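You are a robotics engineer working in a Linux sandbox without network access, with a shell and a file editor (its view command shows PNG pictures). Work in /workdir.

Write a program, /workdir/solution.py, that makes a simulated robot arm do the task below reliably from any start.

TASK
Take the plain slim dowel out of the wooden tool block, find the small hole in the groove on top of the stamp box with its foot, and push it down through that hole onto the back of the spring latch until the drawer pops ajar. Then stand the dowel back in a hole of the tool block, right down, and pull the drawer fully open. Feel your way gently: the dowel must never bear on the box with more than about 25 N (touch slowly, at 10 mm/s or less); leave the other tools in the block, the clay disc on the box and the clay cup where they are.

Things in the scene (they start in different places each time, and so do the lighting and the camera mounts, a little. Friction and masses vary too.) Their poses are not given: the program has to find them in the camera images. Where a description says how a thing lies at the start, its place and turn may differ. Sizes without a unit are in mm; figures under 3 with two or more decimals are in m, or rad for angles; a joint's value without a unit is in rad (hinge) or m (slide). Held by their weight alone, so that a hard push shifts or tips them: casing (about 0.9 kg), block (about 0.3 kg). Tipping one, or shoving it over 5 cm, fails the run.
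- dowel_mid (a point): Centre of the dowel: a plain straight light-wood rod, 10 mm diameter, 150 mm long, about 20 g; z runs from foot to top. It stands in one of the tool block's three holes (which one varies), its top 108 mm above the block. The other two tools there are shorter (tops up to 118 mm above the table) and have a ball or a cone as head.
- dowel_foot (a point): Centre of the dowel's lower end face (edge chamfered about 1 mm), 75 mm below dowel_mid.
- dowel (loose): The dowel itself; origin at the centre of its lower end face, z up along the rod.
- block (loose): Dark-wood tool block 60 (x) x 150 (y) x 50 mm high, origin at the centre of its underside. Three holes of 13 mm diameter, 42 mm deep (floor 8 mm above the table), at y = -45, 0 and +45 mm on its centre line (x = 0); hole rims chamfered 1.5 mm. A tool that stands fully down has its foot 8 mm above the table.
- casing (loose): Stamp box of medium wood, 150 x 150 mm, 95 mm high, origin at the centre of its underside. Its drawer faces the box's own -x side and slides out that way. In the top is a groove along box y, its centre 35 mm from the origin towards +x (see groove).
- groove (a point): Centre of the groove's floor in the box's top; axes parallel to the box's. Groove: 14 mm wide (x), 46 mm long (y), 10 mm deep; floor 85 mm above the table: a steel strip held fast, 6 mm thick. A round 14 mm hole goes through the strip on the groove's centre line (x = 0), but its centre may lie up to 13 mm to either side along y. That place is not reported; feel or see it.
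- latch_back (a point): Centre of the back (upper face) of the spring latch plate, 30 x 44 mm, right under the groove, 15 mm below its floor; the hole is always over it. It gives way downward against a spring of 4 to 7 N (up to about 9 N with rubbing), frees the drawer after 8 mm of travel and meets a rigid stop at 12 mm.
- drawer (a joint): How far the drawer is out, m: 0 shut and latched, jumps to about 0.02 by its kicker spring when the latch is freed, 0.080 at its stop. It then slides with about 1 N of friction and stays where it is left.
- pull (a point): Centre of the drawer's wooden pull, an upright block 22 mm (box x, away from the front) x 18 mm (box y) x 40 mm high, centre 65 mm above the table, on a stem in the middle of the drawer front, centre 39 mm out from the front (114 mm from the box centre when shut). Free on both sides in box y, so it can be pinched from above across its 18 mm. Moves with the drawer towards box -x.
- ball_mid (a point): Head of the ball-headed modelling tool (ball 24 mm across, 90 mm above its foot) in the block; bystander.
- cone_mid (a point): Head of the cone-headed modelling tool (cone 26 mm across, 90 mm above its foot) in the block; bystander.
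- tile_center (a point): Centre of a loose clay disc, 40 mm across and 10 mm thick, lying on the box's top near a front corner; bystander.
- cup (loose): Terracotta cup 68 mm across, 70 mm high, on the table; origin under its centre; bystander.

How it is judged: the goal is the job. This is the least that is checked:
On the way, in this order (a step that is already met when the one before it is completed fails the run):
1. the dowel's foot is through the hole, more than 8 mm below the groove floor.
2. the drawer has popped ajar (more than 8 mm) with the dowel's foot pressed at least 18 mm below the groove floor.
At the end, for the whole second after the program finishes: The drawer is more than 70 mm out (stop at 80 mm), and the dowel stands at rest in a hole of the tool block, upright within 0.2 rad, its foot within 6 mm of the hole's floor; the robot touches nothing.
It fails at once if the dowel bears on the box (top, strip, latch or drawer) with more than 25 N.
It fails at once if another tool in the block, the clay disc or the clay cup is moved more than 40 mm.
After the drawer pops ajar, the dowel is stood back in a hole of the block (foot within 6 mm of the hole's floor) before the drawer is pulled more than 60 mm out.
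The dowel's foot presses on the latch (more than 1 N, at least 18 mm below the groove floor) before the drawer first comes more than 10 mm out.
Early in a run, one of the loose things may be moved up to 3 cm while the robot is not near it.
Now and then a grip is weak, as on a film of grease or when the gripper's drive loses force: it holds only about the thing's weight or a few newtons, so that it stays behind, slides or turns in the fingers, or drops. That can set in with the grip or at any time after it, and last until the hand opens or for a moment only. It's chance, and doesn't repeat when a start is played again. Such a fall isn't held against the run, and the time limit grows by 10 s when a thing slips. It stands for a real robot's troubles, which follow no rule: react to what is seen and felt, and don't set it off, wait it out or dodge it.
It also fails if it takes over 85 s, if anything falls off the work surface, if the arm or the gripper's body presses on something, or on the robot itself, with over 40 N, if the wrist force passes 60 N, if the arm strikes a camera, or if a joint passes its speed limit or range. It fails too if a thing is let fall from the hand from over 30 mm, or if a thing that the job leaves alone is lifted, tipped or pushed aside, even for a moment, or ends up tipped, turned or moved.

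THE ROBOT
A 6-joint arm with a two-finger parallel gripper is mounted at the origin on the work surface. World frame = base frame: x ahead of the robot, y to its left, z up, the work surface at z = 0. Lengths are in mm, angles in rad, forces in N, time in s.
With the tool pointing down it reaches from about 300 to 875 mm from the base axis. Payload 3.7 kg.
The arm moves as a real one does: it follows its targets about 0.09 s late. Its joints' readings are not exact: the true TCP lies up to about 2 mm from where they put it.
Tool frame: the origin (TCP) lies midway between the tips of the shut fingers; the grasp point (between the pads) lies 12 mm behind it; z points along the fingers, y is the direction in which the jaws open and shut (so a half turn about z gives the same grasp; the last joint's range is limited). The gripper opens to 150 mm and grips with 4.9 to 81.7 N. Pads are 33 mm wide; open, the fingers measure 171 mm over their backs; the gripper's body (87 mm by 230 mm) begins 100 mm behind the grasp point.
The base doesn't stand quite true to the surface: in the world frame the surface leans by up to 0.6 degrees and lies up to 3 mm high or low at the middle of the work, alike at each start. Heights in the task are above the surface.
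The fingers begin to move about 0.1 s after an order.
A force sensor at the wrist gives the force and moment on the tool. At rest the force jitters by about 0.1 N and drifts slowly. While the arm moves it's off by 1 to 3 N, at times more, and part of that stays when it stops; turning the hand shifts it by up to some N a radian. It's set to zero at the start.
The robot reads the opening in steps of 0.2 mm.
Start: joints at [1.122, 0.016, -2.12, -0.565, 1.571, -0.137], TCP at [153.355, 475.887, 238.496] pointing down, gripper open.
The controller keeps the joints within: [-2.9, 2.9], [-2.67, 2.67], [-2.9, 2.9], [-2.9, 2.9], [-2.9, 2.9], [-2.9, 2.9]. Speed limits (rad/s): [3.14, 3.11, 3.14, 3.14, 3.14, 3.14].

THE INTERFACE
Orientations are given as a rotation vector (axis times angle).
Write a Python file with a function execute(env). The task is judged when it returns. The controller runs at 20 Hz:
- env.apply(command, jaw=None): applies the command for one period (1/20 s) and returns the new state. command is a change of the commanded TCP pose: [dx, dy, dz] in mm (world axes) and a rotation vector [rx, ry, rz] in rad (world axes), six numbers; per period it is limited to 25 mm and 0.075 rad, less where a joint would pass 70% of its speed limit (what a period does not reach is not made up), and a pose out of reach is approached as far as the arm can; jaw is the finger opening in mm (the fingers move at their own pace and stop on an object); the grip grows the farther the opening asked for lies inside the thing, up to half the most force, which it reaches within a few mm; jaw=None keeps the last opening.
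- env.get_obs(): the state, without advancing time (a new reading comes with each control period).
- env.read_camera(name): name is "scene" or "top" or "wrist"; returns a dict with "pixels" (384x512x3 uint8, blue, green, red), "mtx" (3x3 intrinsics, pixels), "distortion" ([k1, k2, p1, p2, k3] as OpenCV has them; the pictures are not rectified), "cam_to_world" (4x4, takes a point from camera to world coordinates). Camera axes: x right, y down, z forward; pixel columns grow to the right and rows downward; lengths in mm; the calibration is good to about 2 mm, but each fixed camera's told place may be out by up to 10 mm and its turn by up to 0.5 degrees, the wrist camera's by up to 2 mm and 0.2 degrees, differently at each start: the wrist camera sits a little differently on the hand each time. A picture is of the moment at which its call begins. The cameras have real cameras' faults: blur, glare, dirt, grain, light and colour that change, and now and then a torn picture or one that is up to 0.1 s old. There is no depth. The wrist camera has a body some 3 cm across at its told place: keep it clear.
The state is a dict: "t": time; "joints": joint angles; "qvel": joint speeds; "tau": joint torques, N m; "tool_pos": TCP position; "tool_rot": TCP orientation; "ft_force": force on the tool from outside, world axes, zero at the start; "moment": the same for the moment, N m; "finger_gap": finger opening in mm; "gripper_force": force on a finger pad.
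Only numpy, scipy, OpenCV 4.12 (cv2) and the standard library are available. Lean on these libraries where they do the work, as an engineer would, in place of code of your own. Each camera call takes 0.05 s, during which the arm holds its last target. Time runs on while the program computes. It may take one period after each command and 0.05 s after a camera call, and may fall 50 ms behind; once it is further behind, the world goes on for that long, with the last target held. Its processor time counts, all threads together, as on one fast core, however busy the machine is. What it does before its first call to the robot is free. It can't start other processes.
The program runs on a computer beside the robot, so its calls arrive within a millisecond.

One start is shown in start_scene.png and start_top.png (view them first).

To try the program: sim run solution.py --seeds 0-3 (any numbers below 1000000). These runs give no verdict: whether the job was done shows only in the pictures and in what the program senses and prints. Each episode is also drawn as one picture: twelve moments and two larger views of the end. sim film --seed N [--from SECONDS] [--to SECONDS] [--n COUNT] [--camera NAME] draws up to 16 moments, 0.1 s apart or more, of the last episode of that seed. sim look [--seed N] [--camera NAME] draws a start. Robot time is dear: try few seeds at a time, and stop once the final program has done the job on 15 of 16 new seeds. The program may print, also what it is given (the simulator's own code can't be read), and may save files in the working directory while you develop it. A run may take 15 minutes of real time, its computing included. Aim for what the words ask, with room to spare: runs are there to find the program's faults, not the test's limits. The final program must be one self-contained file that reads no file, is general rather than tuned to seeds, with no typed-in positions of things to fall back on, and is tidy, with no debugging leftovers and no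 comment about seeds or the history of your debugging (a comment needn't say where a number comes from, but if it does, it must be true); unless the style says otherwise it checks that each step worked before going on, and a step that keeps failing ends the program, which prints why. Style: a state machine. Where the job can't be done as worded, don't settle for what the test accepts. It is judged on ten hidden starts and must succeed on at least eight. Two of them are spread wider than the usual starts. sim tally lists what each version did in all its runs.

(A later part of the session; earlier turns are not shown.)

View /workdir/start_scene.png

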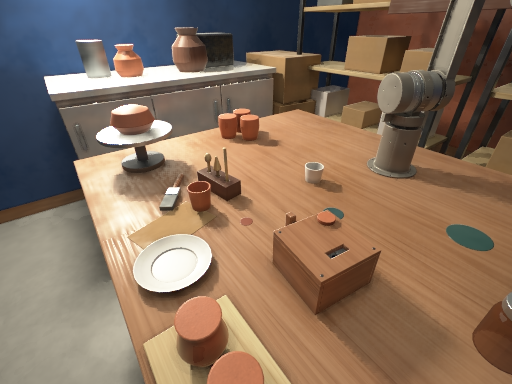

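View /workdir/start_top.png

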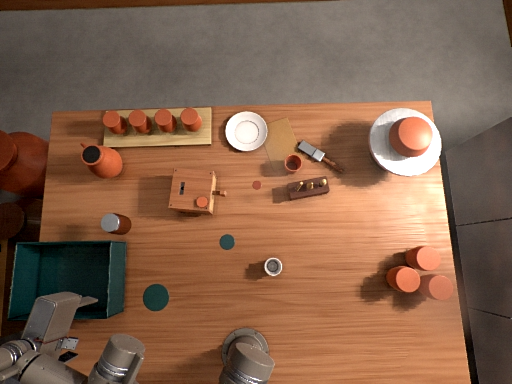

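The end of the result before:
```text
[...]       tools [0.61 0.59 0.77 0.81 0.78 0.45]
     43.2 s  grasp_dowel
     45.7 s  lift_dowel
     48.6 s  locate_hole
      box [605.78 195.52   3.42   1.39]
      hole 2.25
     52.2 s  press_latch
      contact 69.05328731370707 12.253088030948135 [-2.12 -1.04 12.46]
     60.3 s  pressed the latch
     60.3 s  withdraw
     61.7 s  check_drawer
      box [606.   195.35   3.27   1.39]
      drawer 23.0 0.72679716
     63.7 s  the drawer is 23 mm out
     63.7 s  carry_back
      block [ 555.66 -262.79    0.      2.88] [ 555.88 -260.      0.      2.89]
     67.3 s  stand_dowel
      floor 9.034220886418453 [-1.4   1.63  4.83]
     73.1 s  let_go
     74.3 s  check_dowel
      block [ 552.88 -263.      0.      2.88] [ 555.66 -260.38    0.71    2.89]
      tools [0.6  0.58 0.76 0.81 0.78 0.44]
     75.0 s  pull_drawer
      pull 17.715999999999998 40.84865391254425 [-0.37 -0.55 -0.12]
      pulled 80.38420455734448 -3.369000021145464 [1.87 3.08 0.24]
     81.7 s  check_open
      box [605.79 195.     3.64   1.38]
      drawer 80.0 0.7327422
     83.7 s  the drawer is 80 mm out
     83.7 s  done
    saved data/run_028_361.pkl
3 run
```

```bash
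cd /workdir; python3 tr.py 26 24 27 2; echo; python3 tr.py 27 27.5 36.4 3; sim film --seed 31 --from 18.5 --to 44 --n 16; sim film --seed 32 --from 17.5 --to 27.5 --n 12
```

```text
24.08 [ 368.18  407.05  103.31] [ 0.00  0.00 -3.43] [-0.05  0.18 -0.33] [-0.00  0.01 -0.02] 28.0 0.0 None
24.18 [ 368.17  407.05   96.45] [ 0.00  0.00 -3.43] [ 1.20 -0.24 -0.10] [-0.00  0.01 -0.01] 28.0 0.0 None
24.28 [ 368.18  407.05   89.59] [ 0.00  0.00 -3.43] [ 0.46  0.50 -0.51] [-0.00  0.01 -0.02] 28.0 0.0 None
24.38 [ 368.17  407.05   82.73] [ 0.00  0.00 -3.43] [ 0.20  0.84 -0.36] [-0.02  0.02 -0.01] 28.0 0.0 None
24.48 [ 368.18  407.05   75.86] [ 0.00  0.00 -3.43] [ 0.62  0.38  0.10] [-0.02  0.01 -0.01] 28.0 0.0 None
24.58 [ 368.18  407.05   69.00] [ 0.00  0.00 -3.43] [ 0.49 -0.34  0.35] [ 0.01  0.01 -0.02] 28.0 0.0 None
24.68 [ 368.18  407.06   62.14] [ 0.00  0.00 -3.43] [ 0.37  1.06  0.32] [-0.00  0.02 -0.01] 28.0 0.0 None
24.78 [ 368.18  407.05   55.27] [ 0.00  0.00 -3.43] [ 0.32 -0.18  0.33] [-0.01  0.01 -0.01] 28.0 0.0 None
24.88 [ 368.18  407.06   48.41] [ 0.00  0.00 -3.43] [ 1.05 -0.42 -0.08] [-0.01  0.01 -0.01] 28.0 0.0 None
24.98 [ 368.18  407.06   41.55] [ 0.00  0.00 -3.43] [ 0.96 -0.52 -0.03] [-0.01  0.01 -0.00] 28.0 0.0 None
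25.08 [ 368.18  407.06   34.68] [ 0.00  0.00 -3.43] [ 0.79 -0.78 -0.33] [-0.01  0.01 -0.00] 28.0 0.0 None
25.18 [ 368.18  407.05   27.82] [ 0.00  0.00 -3.43] [ 0.74  0.58  0.18] [-0.03  0.02 -0.02] 28.0 0.0 None
25.28 [ 368.09  406.98   20.99] [ 0.00  0.00 -0.49] [ 1.49  0.75  0.21] [ 0.01  0.00 -0.03] 28.0 0.0 None
25.38 [ 368.93  407.91   19.61] [ 0.00  0.00  1.62] [ -9.89 -11.26  21.20] [-0.61  0.90  0.14] 27.9 10.7 None
25.48 [ 367.55  406.72   20.93] [ 0.00  0.00  7.24] [ 0.33  0.19 -1.55] [ 0.00  0.05  0.00] 27.9 0.0 None
25.58 [ 365.68  405.10   31.66] [  0.00   0.00  11.36] [ 0.25  0.02 -2.40] [-0.01  0.03 -0.02] 28.0 0.0 None
25.68 [ 366.09  405.45   54.18] [  0.00   0.00  13.98] [ 0.41 -0.45 -1.48] [-0.01 -0.00 -0.02] 28.0 0.0 None
25.78 [ 366.79  406.05   82.79] [  0.00   0.00  15.10] [ 0.95  0.24  0.43] [-0.01  0.02 -0.01] 28.0 0.0 None
25.88 [ 367.37  406.55  113.73] [  0.00   0.00  14.73] [ 0.35 -0.02 -0.38] [-0.01  0.01 -0.02] 28.0 0.0 None
25.98 [ 367.91  407.02  143.98] [  0.00   0.00  12.86] [-0.94  0.10  0.33] [-0.01  0.01 -0.02] 28.0 0.0 None
26.08 [ 368.39  407.43  170.48] [ 0.00  0.00  9.49] [ 0.56 -1.03  0.87] [ 0.01  0.01 -0.02] 28.0 0.0 None
26.18 [ 368.81  407.79  190.22] [ 0.00  0.00  4.62] [ 0.77 -0.09  1.64] [ 0.00  0.01 -0.01] 28.0 0.0 None
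26.28 [ 369.12  408.06  200.19] [ 0.00  0.00  0.00] [ 0.71 -0.06  0.85] [-0.00  0.01 -0.02] 28.0 0.0 None
26.38 [ 368.32  407.37  200.27] [ 0.00  0.00  0.00] [ 0.52 -0.16 -0.09] [ 0.00  0.02 -0.00] 28.0 0.0 None

27.62 [ 678.83  167.35   11.76] [ 0.00  0.00 -0.49] [-0.36 -1.21 -0.05] [-0.05 -0.01  0.01] 28.0 0.0 None
27.77 [ 678.74  167.34   10.20] [ 0.00  0.00 -0.49] [-0.09 -1.30 -0.23] [-0.03  0.00  0.03] 28.0 0.0 None
27.93 [ 678.72  167.33    8.72] [ 0.00  0.00 -0.49] [ 0.28 -1.46 -0.18] [-0.03 -0.01  0.01] 28.0 0.0 None
28.07 [ 678.71  167.33    7.24] [ 0.00  0.00 -0.49] [ 0.23 -1.21  0.05] [-0.02 -0.01  0.01] 28.0 0.0 None
28.23 [ 678.71  167.33    5.77] [ 0.00  0.00 -0.49] [-0.04 -1.04 -0.02] [-0.02 -0.01  0.02] 28.0 0.0 None
28.38 [ 678.71  167.33    4.30] [ 0.00  0.00 -0.49] [ 0.09 -0.99 -0.37] [-0.03 -0.01  0.03] 28.0 0.0 None
28.52 [ 678.71  167.33    2.82] [ 0.00  0.00 -0.49] [-0.07 -0.99 -0.09] [-0.03 -0.00  0.01] 28.0 0.0 None
28.68 [ 678.77  167.37    2.54] [ 0.00  0.00  1.23] [-10.77  -3.74  14.65] [-0.46  2.77  0.24] 28.0 7.3 None
28.82 [ 678.45  167.33    2.91] [ 0.00  0.00  0.00] [-0.07 -0.99 -0.08] [-0.02 -0.01  0.02] 28.0 0.0 0
28.98 [ 678.33  167.29    3.20] [ 0.00  0.00  0.00] [-0.09 -1.71 -0.06] [-0.13 -0.01  0.08] 9.5 42.3 None
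29.12 [ 678.14  167.28    3.83] [ 0.00  0.00  2.56] [ 0.22 -1.30 -0.95] [-0.04 -0.03  0.01] 9.3 40.8 None
29.27 [ 677.33  167.16   12.48] [ 0.00  0.00  6.62] [ 0.75 -1.42 -1.37] [-0.03 -0.03  0.01] 9.3 40.8 None
29.43 [ 678.23  167.30   35.12] [ 0.00  0.00  9.25] [ 0.73 -0.87 -0.49] [-0.03 -0.03  0.03] 9.3 40.8 None
29.57 [ 678.60  167.35   64.21] [  0.00   0.00  10.44] [ 0.13 -0.89 -1.03] [-0.03 -0.02  0.02] 9.3 40.8 None
29.73 [ 678.84  167.38   96.01] [  0.00   0.00  10.21] [-0.50 -0.34 -0.17] [-0.02 -0.01  0.02] 9.3 40.8 None
29.88 [ 679.09  167.42  126.52] [ 0.00  0.00  8.53] [-0.20 -0.70 -0.21] [-0.03 -0.02  0.02] 9.3 40.8 None
30.02 [ 679.34  167.46  151.32] [ 0.00  0.00  5.43] [ 0.60 -1.01 -0.17] [-0.03 -0.02  0.02] 9.3 40.8 None
30.18 [ 679.52  167.48  165.67] [ 0.00  0.00  0.89] [ 0.15 -1.02  0.09] [-0.03 -0.01  0.01] 9.3 40.8 None
30.32 [ 677.76  167.16  166.34] [-2.29 -1.54  0.00] [ 0.65 -0.32 -0.12] [ 0.01 -0.07  0.02] 9.3 40.8 None
30.48 [ 668.80  162.16  164.17] [-4.57 -3.08  0.00] [ 0.19 -1.18 -0.01] [-0.00 -0.05  0.03] 9.3 40.8 None
30.62 [ 654.30  152.31  164.27] [-6.35 -4.28  0.00] [-0.33 -1.14 -1.59] [-0.02 -0.05  0.03] 9.3 40.8 None
30.77 [ 634.65  139.00  164.39] [-7.62 -5.14  0.00] [ 0.76 -1.15 -0.41] [-0.02 -0.05  0.03] 9.3 40.8 None
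30.93 [ 611.41  123.26  164.47] [-8.38 -5.65  0.00] [-2.32 -2.09  0.84] [-0.04 -0.03  0.03] 9.3 40.8 None
31.07 [ 586.11  106.17  164.56] [-8.63 -5.82  0.00] [-1.54 -2.11 -0.60] [-0.06 -0.00  0.01] 9.3 40.8 None
31.23 [ 560.30   88.74  164.64] [-8.38 -5.65  0.00] [-1.34 -1.64  0.10] [-0.04 -0.00  0.01] 9.3 40.8 None
31.38 [ 535.48   71.97  164.72] [-7.62 -5.14  0.00] [-0.44 -1.99 -0.03] [-0.06  0.01  0.01] 9.3 40.8 None
31.52 [ 513.18   56.91  164.80] [-6.35 -4.28  0.00] [-1.16 -1.21  0.23] [-0.07  0.02  0.02] 9.3 40.8 None
31.68 [ 494.92   44.56  164.89] [-4.57 -3.08  0.00] [-1.46 -1.20 -0.48] [-0.07  0.04  0.01] 9.3 40.8 None
31.82 [ 482.23   35.96  164.97] [-2.29 -1.54  0.00] [-1.93 -2.06  0.13] [-0.08  0.03  0.02] 9.3 40.8 None
31.98 [ 476.97   32.08  165.27] [-0.01 -0.02 -0.84] [-1.34 -1.89 -0.36] [-0.09  0.06  0.02] 9.3 40.8 None
32.12 [ 478.20   31.63  162.38] [-0.07 -0.12 -4.65] [-1.07 -1.33  0.58] [-0.04  0.01  0.01] 9.3 40.8 None
32.27 [ 477.63   31.29  147.08] [-0.09 -0.17 -6.17] [-0.78 -1.17 -0.21] [-0.05  0.02 -0.00] 9.3 40.8 None
32.42 [ 476.73   30.84  128.02] [-0.08 -0.15 -5.41] [-0.98 -1.56 -0.82] [-0.06  0.03  0.03] 9.3 40.8 None
32.58 [ 475.81   30.47  112.20] [-0.03 -0.06 -2.37] [-0.80 -1.13 -0.90] [-0.05  0.01  0.01] 9.3 40.8 None
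32.73 [ 475.59   30.23  106.57] [ 0.00  0.00  0.00] [-1.25 -1.60 -0.78] [-0.06  0.03  0.02] 9.3 40.8 None
32.88 [ 476.16   30.08  107.24] [ 0.00  0.00  0.00] [-1.55 -1.59  0.08] [-0.06  0.03  0.02] 9.3 40.8 None
33.02 [ 476.32   30.01  107.60] [ 0.00  0.00  0.00] [-1.59 -1.83 -0.22] [-0.07  0.02  0.02] 9.3 40.8 None
33.17 [ 477.06   29.92  108.11] [ 0.00  0.00 -0.40] [-1.22 -1.76 -0.66] [-0.05  0.02  0.01] 9.3 40.8 None
33.33 [ 477.10   29.89  106.88] [ 0.00  0.00 -0.40] [-0.97 -1.69 -0.67] [-0.05  0.02  0.01] 9.3 40.8 None
33.48 [ 476.63   29.93  104.99] [ 0.00  0.00 -0.40] [-1.00 -1.56 -0.44] [-0.06  0.01  0.02] 9.3 40.8 None
33.62 [ 476.52   29.94  103.58] [ 0.00  0.00 -0.40] [-1.14 -1.40 -0.51] [-0.07  0.01  0.02] 9.3 40.8 None
33.77 [ 476.48   29.94  102.31] [ 0.00  0.00 -0.40] [-1.12 -1.33 -0.35] [-0.05  0.01  0.01] 9.3 40.8 None
33.92 [ 476.45   29.94  101.08] [ 0.00  0.00 -0.40] [-0.88 -1.52 -0.28] [-0.06  0.01  0.01] 9.3 40.8 None
34.08 [ 476.45   29.94   99.87] [ 0.00  0.00 -0.40] [-1.07 -1.53 -0.05] [-0.06  0.01  0.01] 9.3 40.8 None
34.23 [ 476.44   29.94   98.67] [ 0.00  0.00 -0.40] [-0.91 -1.08 -0.36] [-0.05  0.02  0.01] 9.3 40.8 None
34.38 [ 476.74   29.95   97.75] [ 0.00  0.00 -0.40] [-2.43 -1.76  4.49] [ 0.10  0.36  0.06] 9.3 40.8 None
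34.52 [ 476.66   29.97   97.83] [ 0.00  0.00  0.00] [-0.21 -1.46  2.93] [ 0.07 -0.19 -0.02] 9.3 40.8 15
34.67 [ 475.90   30.02   97.45] [ 0.00  0.00  0.00] [-1.22 -1.22  0.20] [-0.03  0.02  0.02] 14.6 0.0 None
34.83 [ 475.99   30.41   97.71] [ 0.00  0.00  0.11] [-1.44 -1.18 -0.07] [-0.02  0.03  0.01] 15.0 0.0 None
34.98 [ 476.77   31.81   98.63] [ 0.00  0.00  0.27] [-0.86 -0.77 -0.49] [-0.10  0.00 -0.00] 15.0 0.0 None
35.12 [ 475.58   31.39   98.95] [ 0.00  0.00  0.35] [-0.89 -1.54  0.37] [-0.31  0.02  0.02] 15.0 0.0 None
35.27 [ 475.86   30.20  100.94] [ 0.00  0.00  0.33] [-1.44 -2.32 -0.74] [-0.54  0.02  0.02] 15.0 0.0 None
35.42 [ 476.19   29.05  102.06] [ 0.00  0.00  0.23] [-1.40 -1.71 -0.44] [-0.74  0.03  0.02] 15.0 0.0 None
35.58 [ 476.82   28.08  102.56] [ 0.00  0.00  0.04] [-1.08 -2.62 -1.31] [-0.88  0.05  0.01] 15.0 0.0 None
35.73 [ 476.85   28.57  102.62] [ 0.00  0.00  0.00] [-1.12 -2.06 -0.97] [-0.83  0.04 -0.00] 15.0 0.0 None
35.88 [ 476.65   29.57  102.64] [ 0.00  0.00  0.00] [-1.04 -2.27 -1.26] [-0.83  0.03  0.02] 15.0 0.0 0
36.02 [ 476.59   29.90  102.63] [ 0.00  0.00  0.00] [-1.27 -2.02 -1.26] [-0.84  0.01  0.01] 8.9 40.8 None
36.17 [ 475.17   30.68  103.22] [ 0.00  0.00  3.76] [-1.01 -1.17 -2.31] [-0.93  0.04  0.02] 9.5 11.5 None
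36.33 [ 475.22   30.66  115.41] [ 0.00  0.00  6.12] [-0.89 -1.92 -1.48] [-0.92  0.03  0.00] 8.9 40.9 None
picture: /workdir/pics/part_0_31.png
picture: /workdir/pics/part_1_32.png
```

View /workdir/pics/part_0_31.png

View /workdir/pics/part_1_32.png

```bash
cd /workdir; sim film --seed 31 --from 34 --to 43 --n 12 --camera wrist; python3 tr.py 27 40.5 42 2; python3 tr.py 28 30.5 33 3;python3 show.py 26 m.png
```

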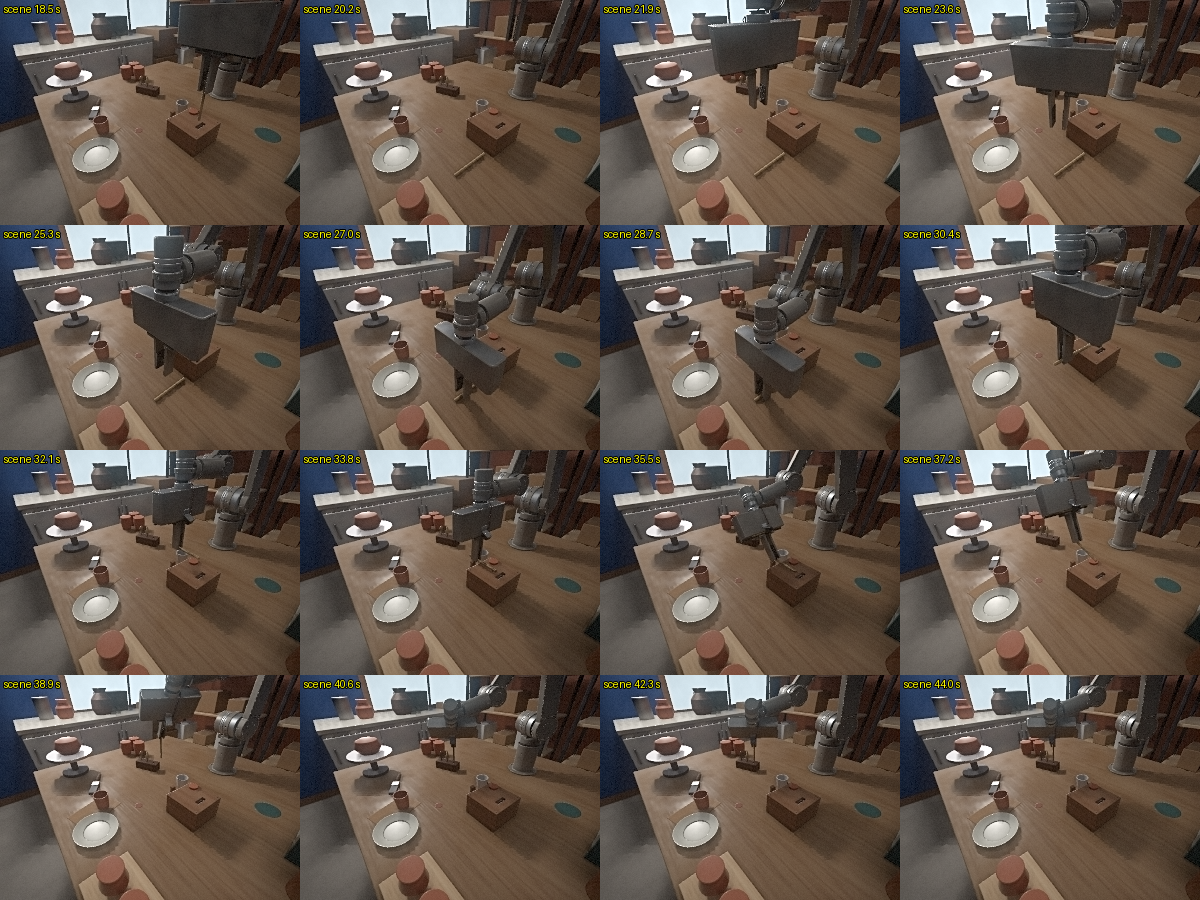

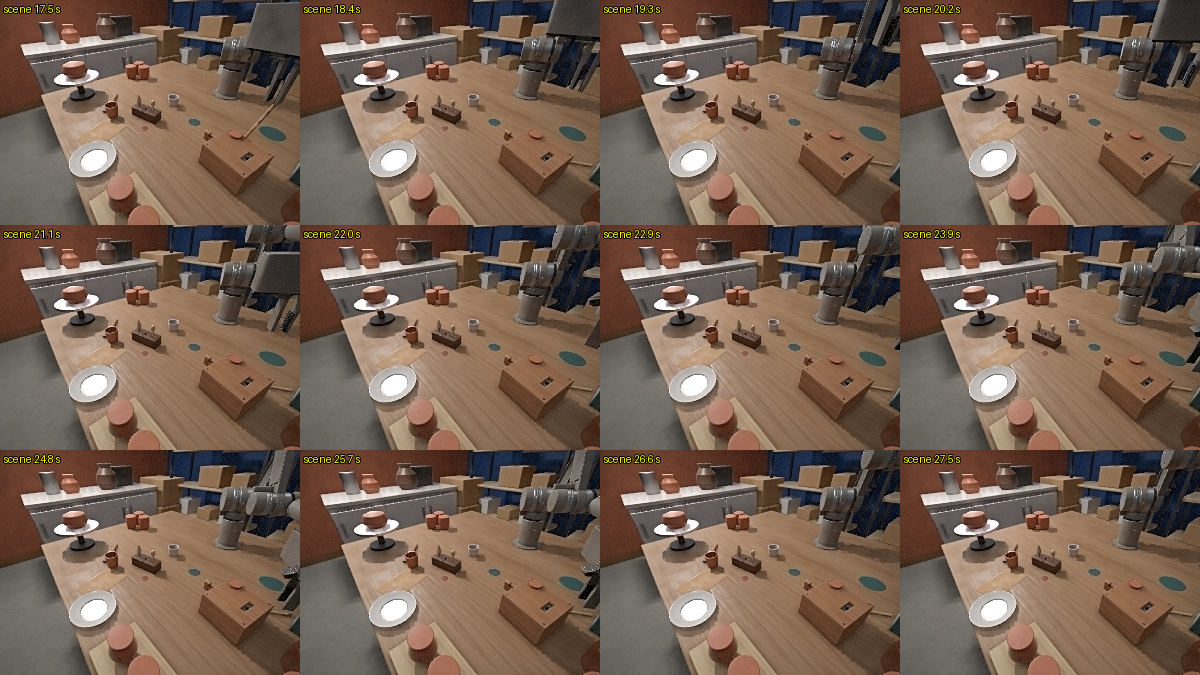

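```text
picture: /workdir/pics/part_2_31.png
40.58 [ 334.56 -293.44  166.98] [ 0.00  0.00  0.00] [-1.02 -0.37 -1.42] [ 0.63 -0.59 -0.00] 8.9 40.8 None
40.67 [ 335.14 -293.59  166.83] [ 0.00  0.00  0.00] [-1.03 -0.15 -0.09] [ 0.60 -0.56 -0.02] 8.9 40.9 None
40.77 [ 335.39 -293.61  167.17] [ 0.00  0.00  0.00] [-1.07 -0.53 -0.22] [ 0.60 -0.54 -0.01] 8.9 40.9 None
40.88 [ 335.55 -293.63  167.48] [ 0.00  0.00  0.00] [-0.79 -0.56 -0.47] [ 0.58 -0.53 -0.00] 8.9 40.8 None
40.98 [ 335.61 -293.63  167.60] [ 0.00  0.00  0.00] [-0.91 -0.53 -0.38] [ 0.58 -0.54 -0.02] 8.9 40.8 None
41.08 [ 335.87 -293.72  167.74] [ 0.00  0.00 -0.49] [-1.04 -0.53 -0.43] [ 0.59 -0.54 -0.00] 8.9 40.9 None
41.17 [ 336.05 -293.80  167.42] [ 0.00  0.00 -0.49] [-0.79 -0.53 -0.25] [ 0.57 -0.53  0.01] 8.9 40.9 None
41.27 [ 335.79 -293.67  166.06] [ 0.00  0.00 -0.49] [-0.76 -0.34 -0.36] [ 0.59 -0.53 -0.01] 8.9 40.9 None
41.38 [ 335.63 -293.60  164.68] [ 0.00  0.00 -0.49] [-0.99 -0.34 -0.33] [ 0.59 -0.54 -0.01] 8.9 40.8 None
41.48 [ 335.58 -293.57  163.50] [ 0.00  0.00 -0.49] [-1.05 -0.33 -0.34] [ 0.61 -0.55 -0.01] 8.9 40.8 None
41.58 [ 335.56 -293.56  162.44] [ 0.00  0.00 -0.49] [-0.90 -0.54  0.27] [ 0.58 -0.54  0.00] 8.9 40.9 None
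41.67 [ 335.78 -293.87  161.82] [ 0.00  0.00 -0.49] [-0.86  0.13  4.95] [ 0.11  0.10 -0.10] 8.9 40.9 None
41.77 [ 335.93 -294.06  161.82] [ 0.00  0.00  0.62] [-0.82  0.11  4.19] [ 0.14 -0.00 -0.06] 8.9 40.9 None
41.88 [ 334.97 -293.15  162.17] [ 0.00  0.00  1.76] [-0.98 -0.12 -0.36] [ 0.62 -0.56 -0.02] 8.9 40.8 None
41.98 [ 334.72 -292.96  165.18] [ 0.00  0.00  0.62] [-0.83 -0.06 -0.14] [ 0.61 -0.52 -0.03] 8.9 40.8 None
30.56 [ 591.09   98.63   99.63] [ 0.00  0.00 -0.40] [-0.17  0.05 -0.31] [-0.02  0.00 -0.00] 9.3 40.8 None
30.71 [ 591.08   98.63   98.42] [ 0.00  0.00 -0.40] [-0.16  0.04 -0.60] [-0.01 -0.00 -0.00] 9.3 40.8 None
30.86 [ 591.18   98.63   97.33] [ 0.00  0.00 -0.40] [-0.86 -0.54  2.01] [ 0.01  0.18  0.02] 9.3 40.8 None
31.01 [ 591.43   98.65   97.25] [ 0.00  0.00  0.00] [-0.90 -0.73  2.87] [ 0.01  0.19  0.03] 9.3 40.8 15
31.16 [ 591.15   98.63   97.02] [ 0.00  0.00  0.00] [-0.41 -0.31  0.13] [-0.00  0.02 -0.00] 14.6 0.0 None
31.31 [ 590.69   99.42   96.66] [ 0.00  0.00  0.11] [-0.35  1.22  0.03] [ 0.03  0.02 -0.01] 15.0 0.0 None
31.46 [ 590.86  101.60   97.32] [ 0.00  0.00  0.27] [ 0.44  0.49  0.46] [-0.03  0.01 -0.00] 15.0 0.0 None
31.61 [ 590.81  101.04   99.23] [ 0.00  0.00  0.35] [-0.73 -0.50  0.35] [-0.25  0.04 -0.01] 15.0 0.0 None
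31.76 [ 590.61   99.86  100.29] [ 0.00  0.00  0.33] [-1.20 -0.79  0.36] [-0.51  0.10 -0.02] 15.0 0.0 None
31.91 [ 590.68   98.62  100.71] [ 0.00  0.00  0.23] [ 0.12 -1.69 -0.38] [-0.71  0.13 -0.01] 15.0 0.0 None
32.06 [ 590.74   97.65  100.54] [ 0.00  0.00  0.04] [-0.61 -2.32 -0.41] [-0.87  0.17 -0.01] 15.0 0.0 None
32.21 [ 590.96   98.07  100.99] [ 0.00  0.00  0.00] [-0.49 -1.23 -0.43] [-0.81  0.15 -0.01] 15.0 0.0 None
32.36 [ 590.86   98.76  101.13] [ 0.00  0.00  0.00] [-0.26 -1.13 -0.54] [-0.79  0.15 -0.02] 15.0 0.0 0
32.51 [ 590.82   98.89  101.13] [ 0.00  0.00  0.00] [-0.25 -1.17 -0.56] [-0.79  0.14 -0.02] 9.1 40.9 None
32.66 [ 590.10   99.11  102.30] [ 0.00  0.00  3.76] [-0.82 -0.88 -1.79] [-0.90  0.18 -0.00] 9.1 40.9 None
32.81 [ 590.34   99.04  114.88] [ 0.00  0.00  6.12] [-0.21 -1.88 -0.78] [-0.87  0.17 -0.02] 9.1 40.9 None
32.96 [ 590.98   98.85  134.50] [ 0.00  0.00  6.12] [ 0.20 -0.71 -0.09] [-0.84  0.16 -0.02] 9.1 40.9 None
```

View /workdir/pics/part_2_31.png

View /workdir/m.png

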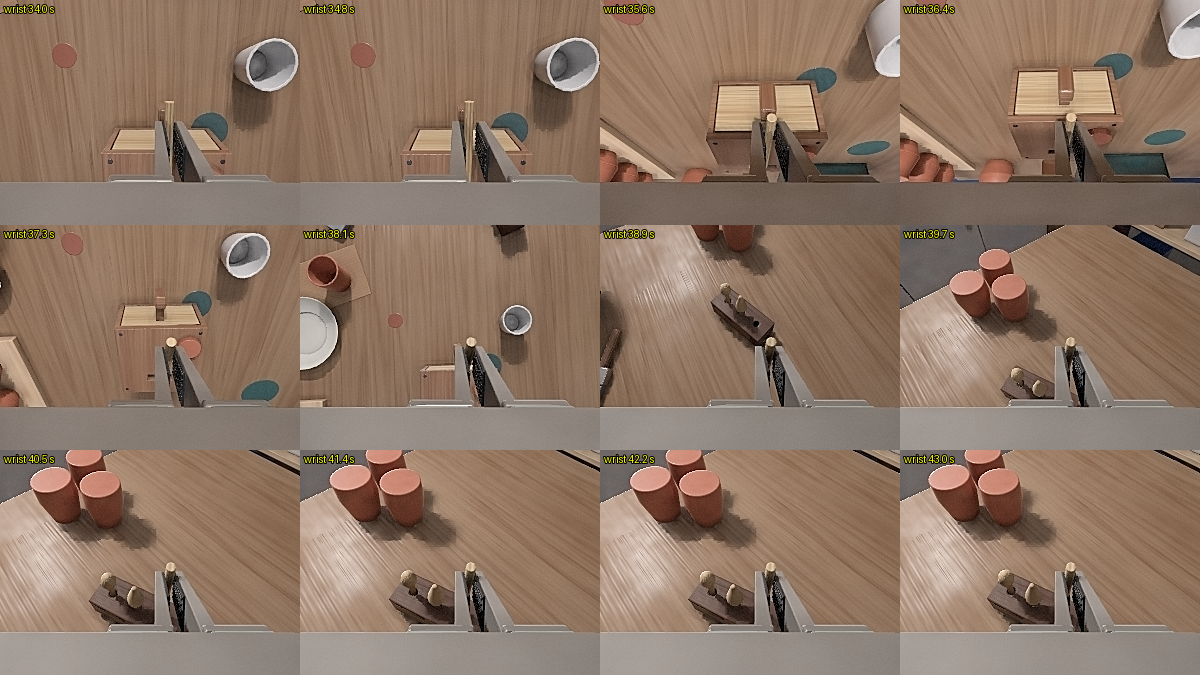

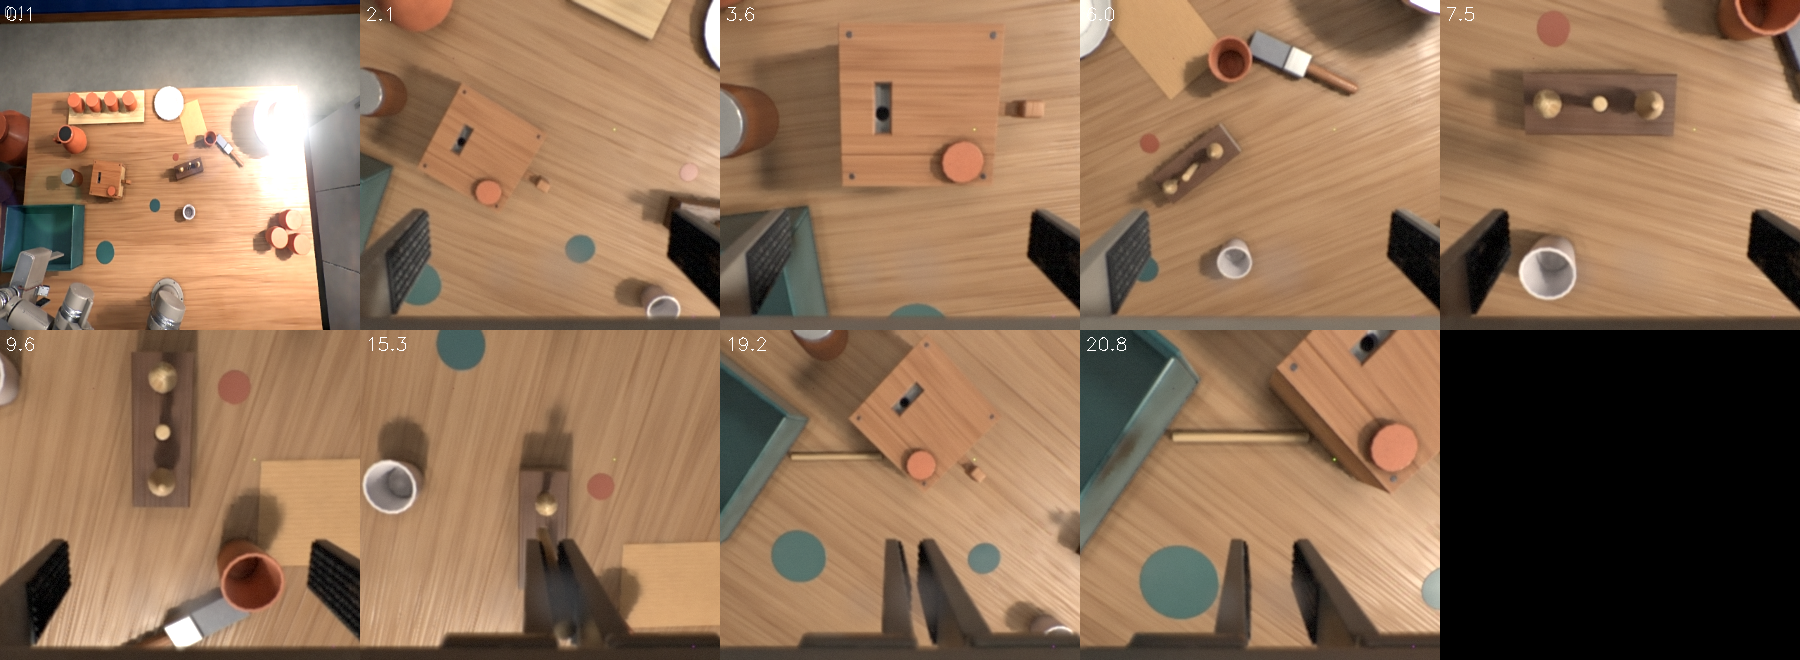

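```bash
cd /workdir; sim film --seed 31 --from 18.5 --to 19.6 --n 12; sim film --seed 32 --from 17.2 --to 18.3 --n 12;sim film --seed 33 --from 15.4 --to 16.5 --n 12; python3 - <<'E'
import cv2,numpy as np,glob
fs=sorted(glob.glob('pics/part_*'),key=lambda f:int(f.split('_')[1]))[-3:]
I=[]
for f,(x0,y0) in zip(fs,((110,60),(160,60),(70,20))):
    im=cv2.imread(f);I+= [cv2.resize(im[r*225+y0:r*225+y0+140,c*300+x0:c*300+x0+140],None,fx=2.2,fy=2.2,interpolation=cv2.INTER_CUBIC) for r in range(3) for c in range(4)]
from mont import *
mont(I,6)
s=open('solution.py').read()
def rep(a,b):
    global s
    assert s.count(a)==1,(a,s.count(a)); s=s.replace(a,b)
rep("place(self.box, -97, 0, BOX_TOP)","place(self.box, -86, 0, BOX_TOP)")
rep("arm.move(spot + [0, 0, 8], speed=200)","arm.move(spot + [0, 0, 5], speed=200)")
rep("arm.move(arm.goal + [0, 0, 4], yaw, side * np.pi / 4)","arm.move(arm.goal + [0, 0, 1], yaw, side * np.pi / 4)")
rep("arm.set_jaw(15)","arm.set_jaw(16)")
rep("LOOK_Z, guess[3], jaw=28)","LOOK_Z - 30, guess[3] + np.pi / 2, jaw=28)")
rep("arm.move(np.r_[spot[:2], 170], yaw)","arm.move(np.r_[spot[:2], 135], yaw, settle=0.1)")
rep("spot[2] + 14, 8.0, 70","spot[2] + 7, 8.0, 80")
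open('solution.py','w').write(s)
E
```

View /workdir/m.png

```text
picture: /workdir/pics/part_3_31.png
picture: /workdir/pics/part_4_32.png
picture: /workdir/pics/part_5_33.png
```

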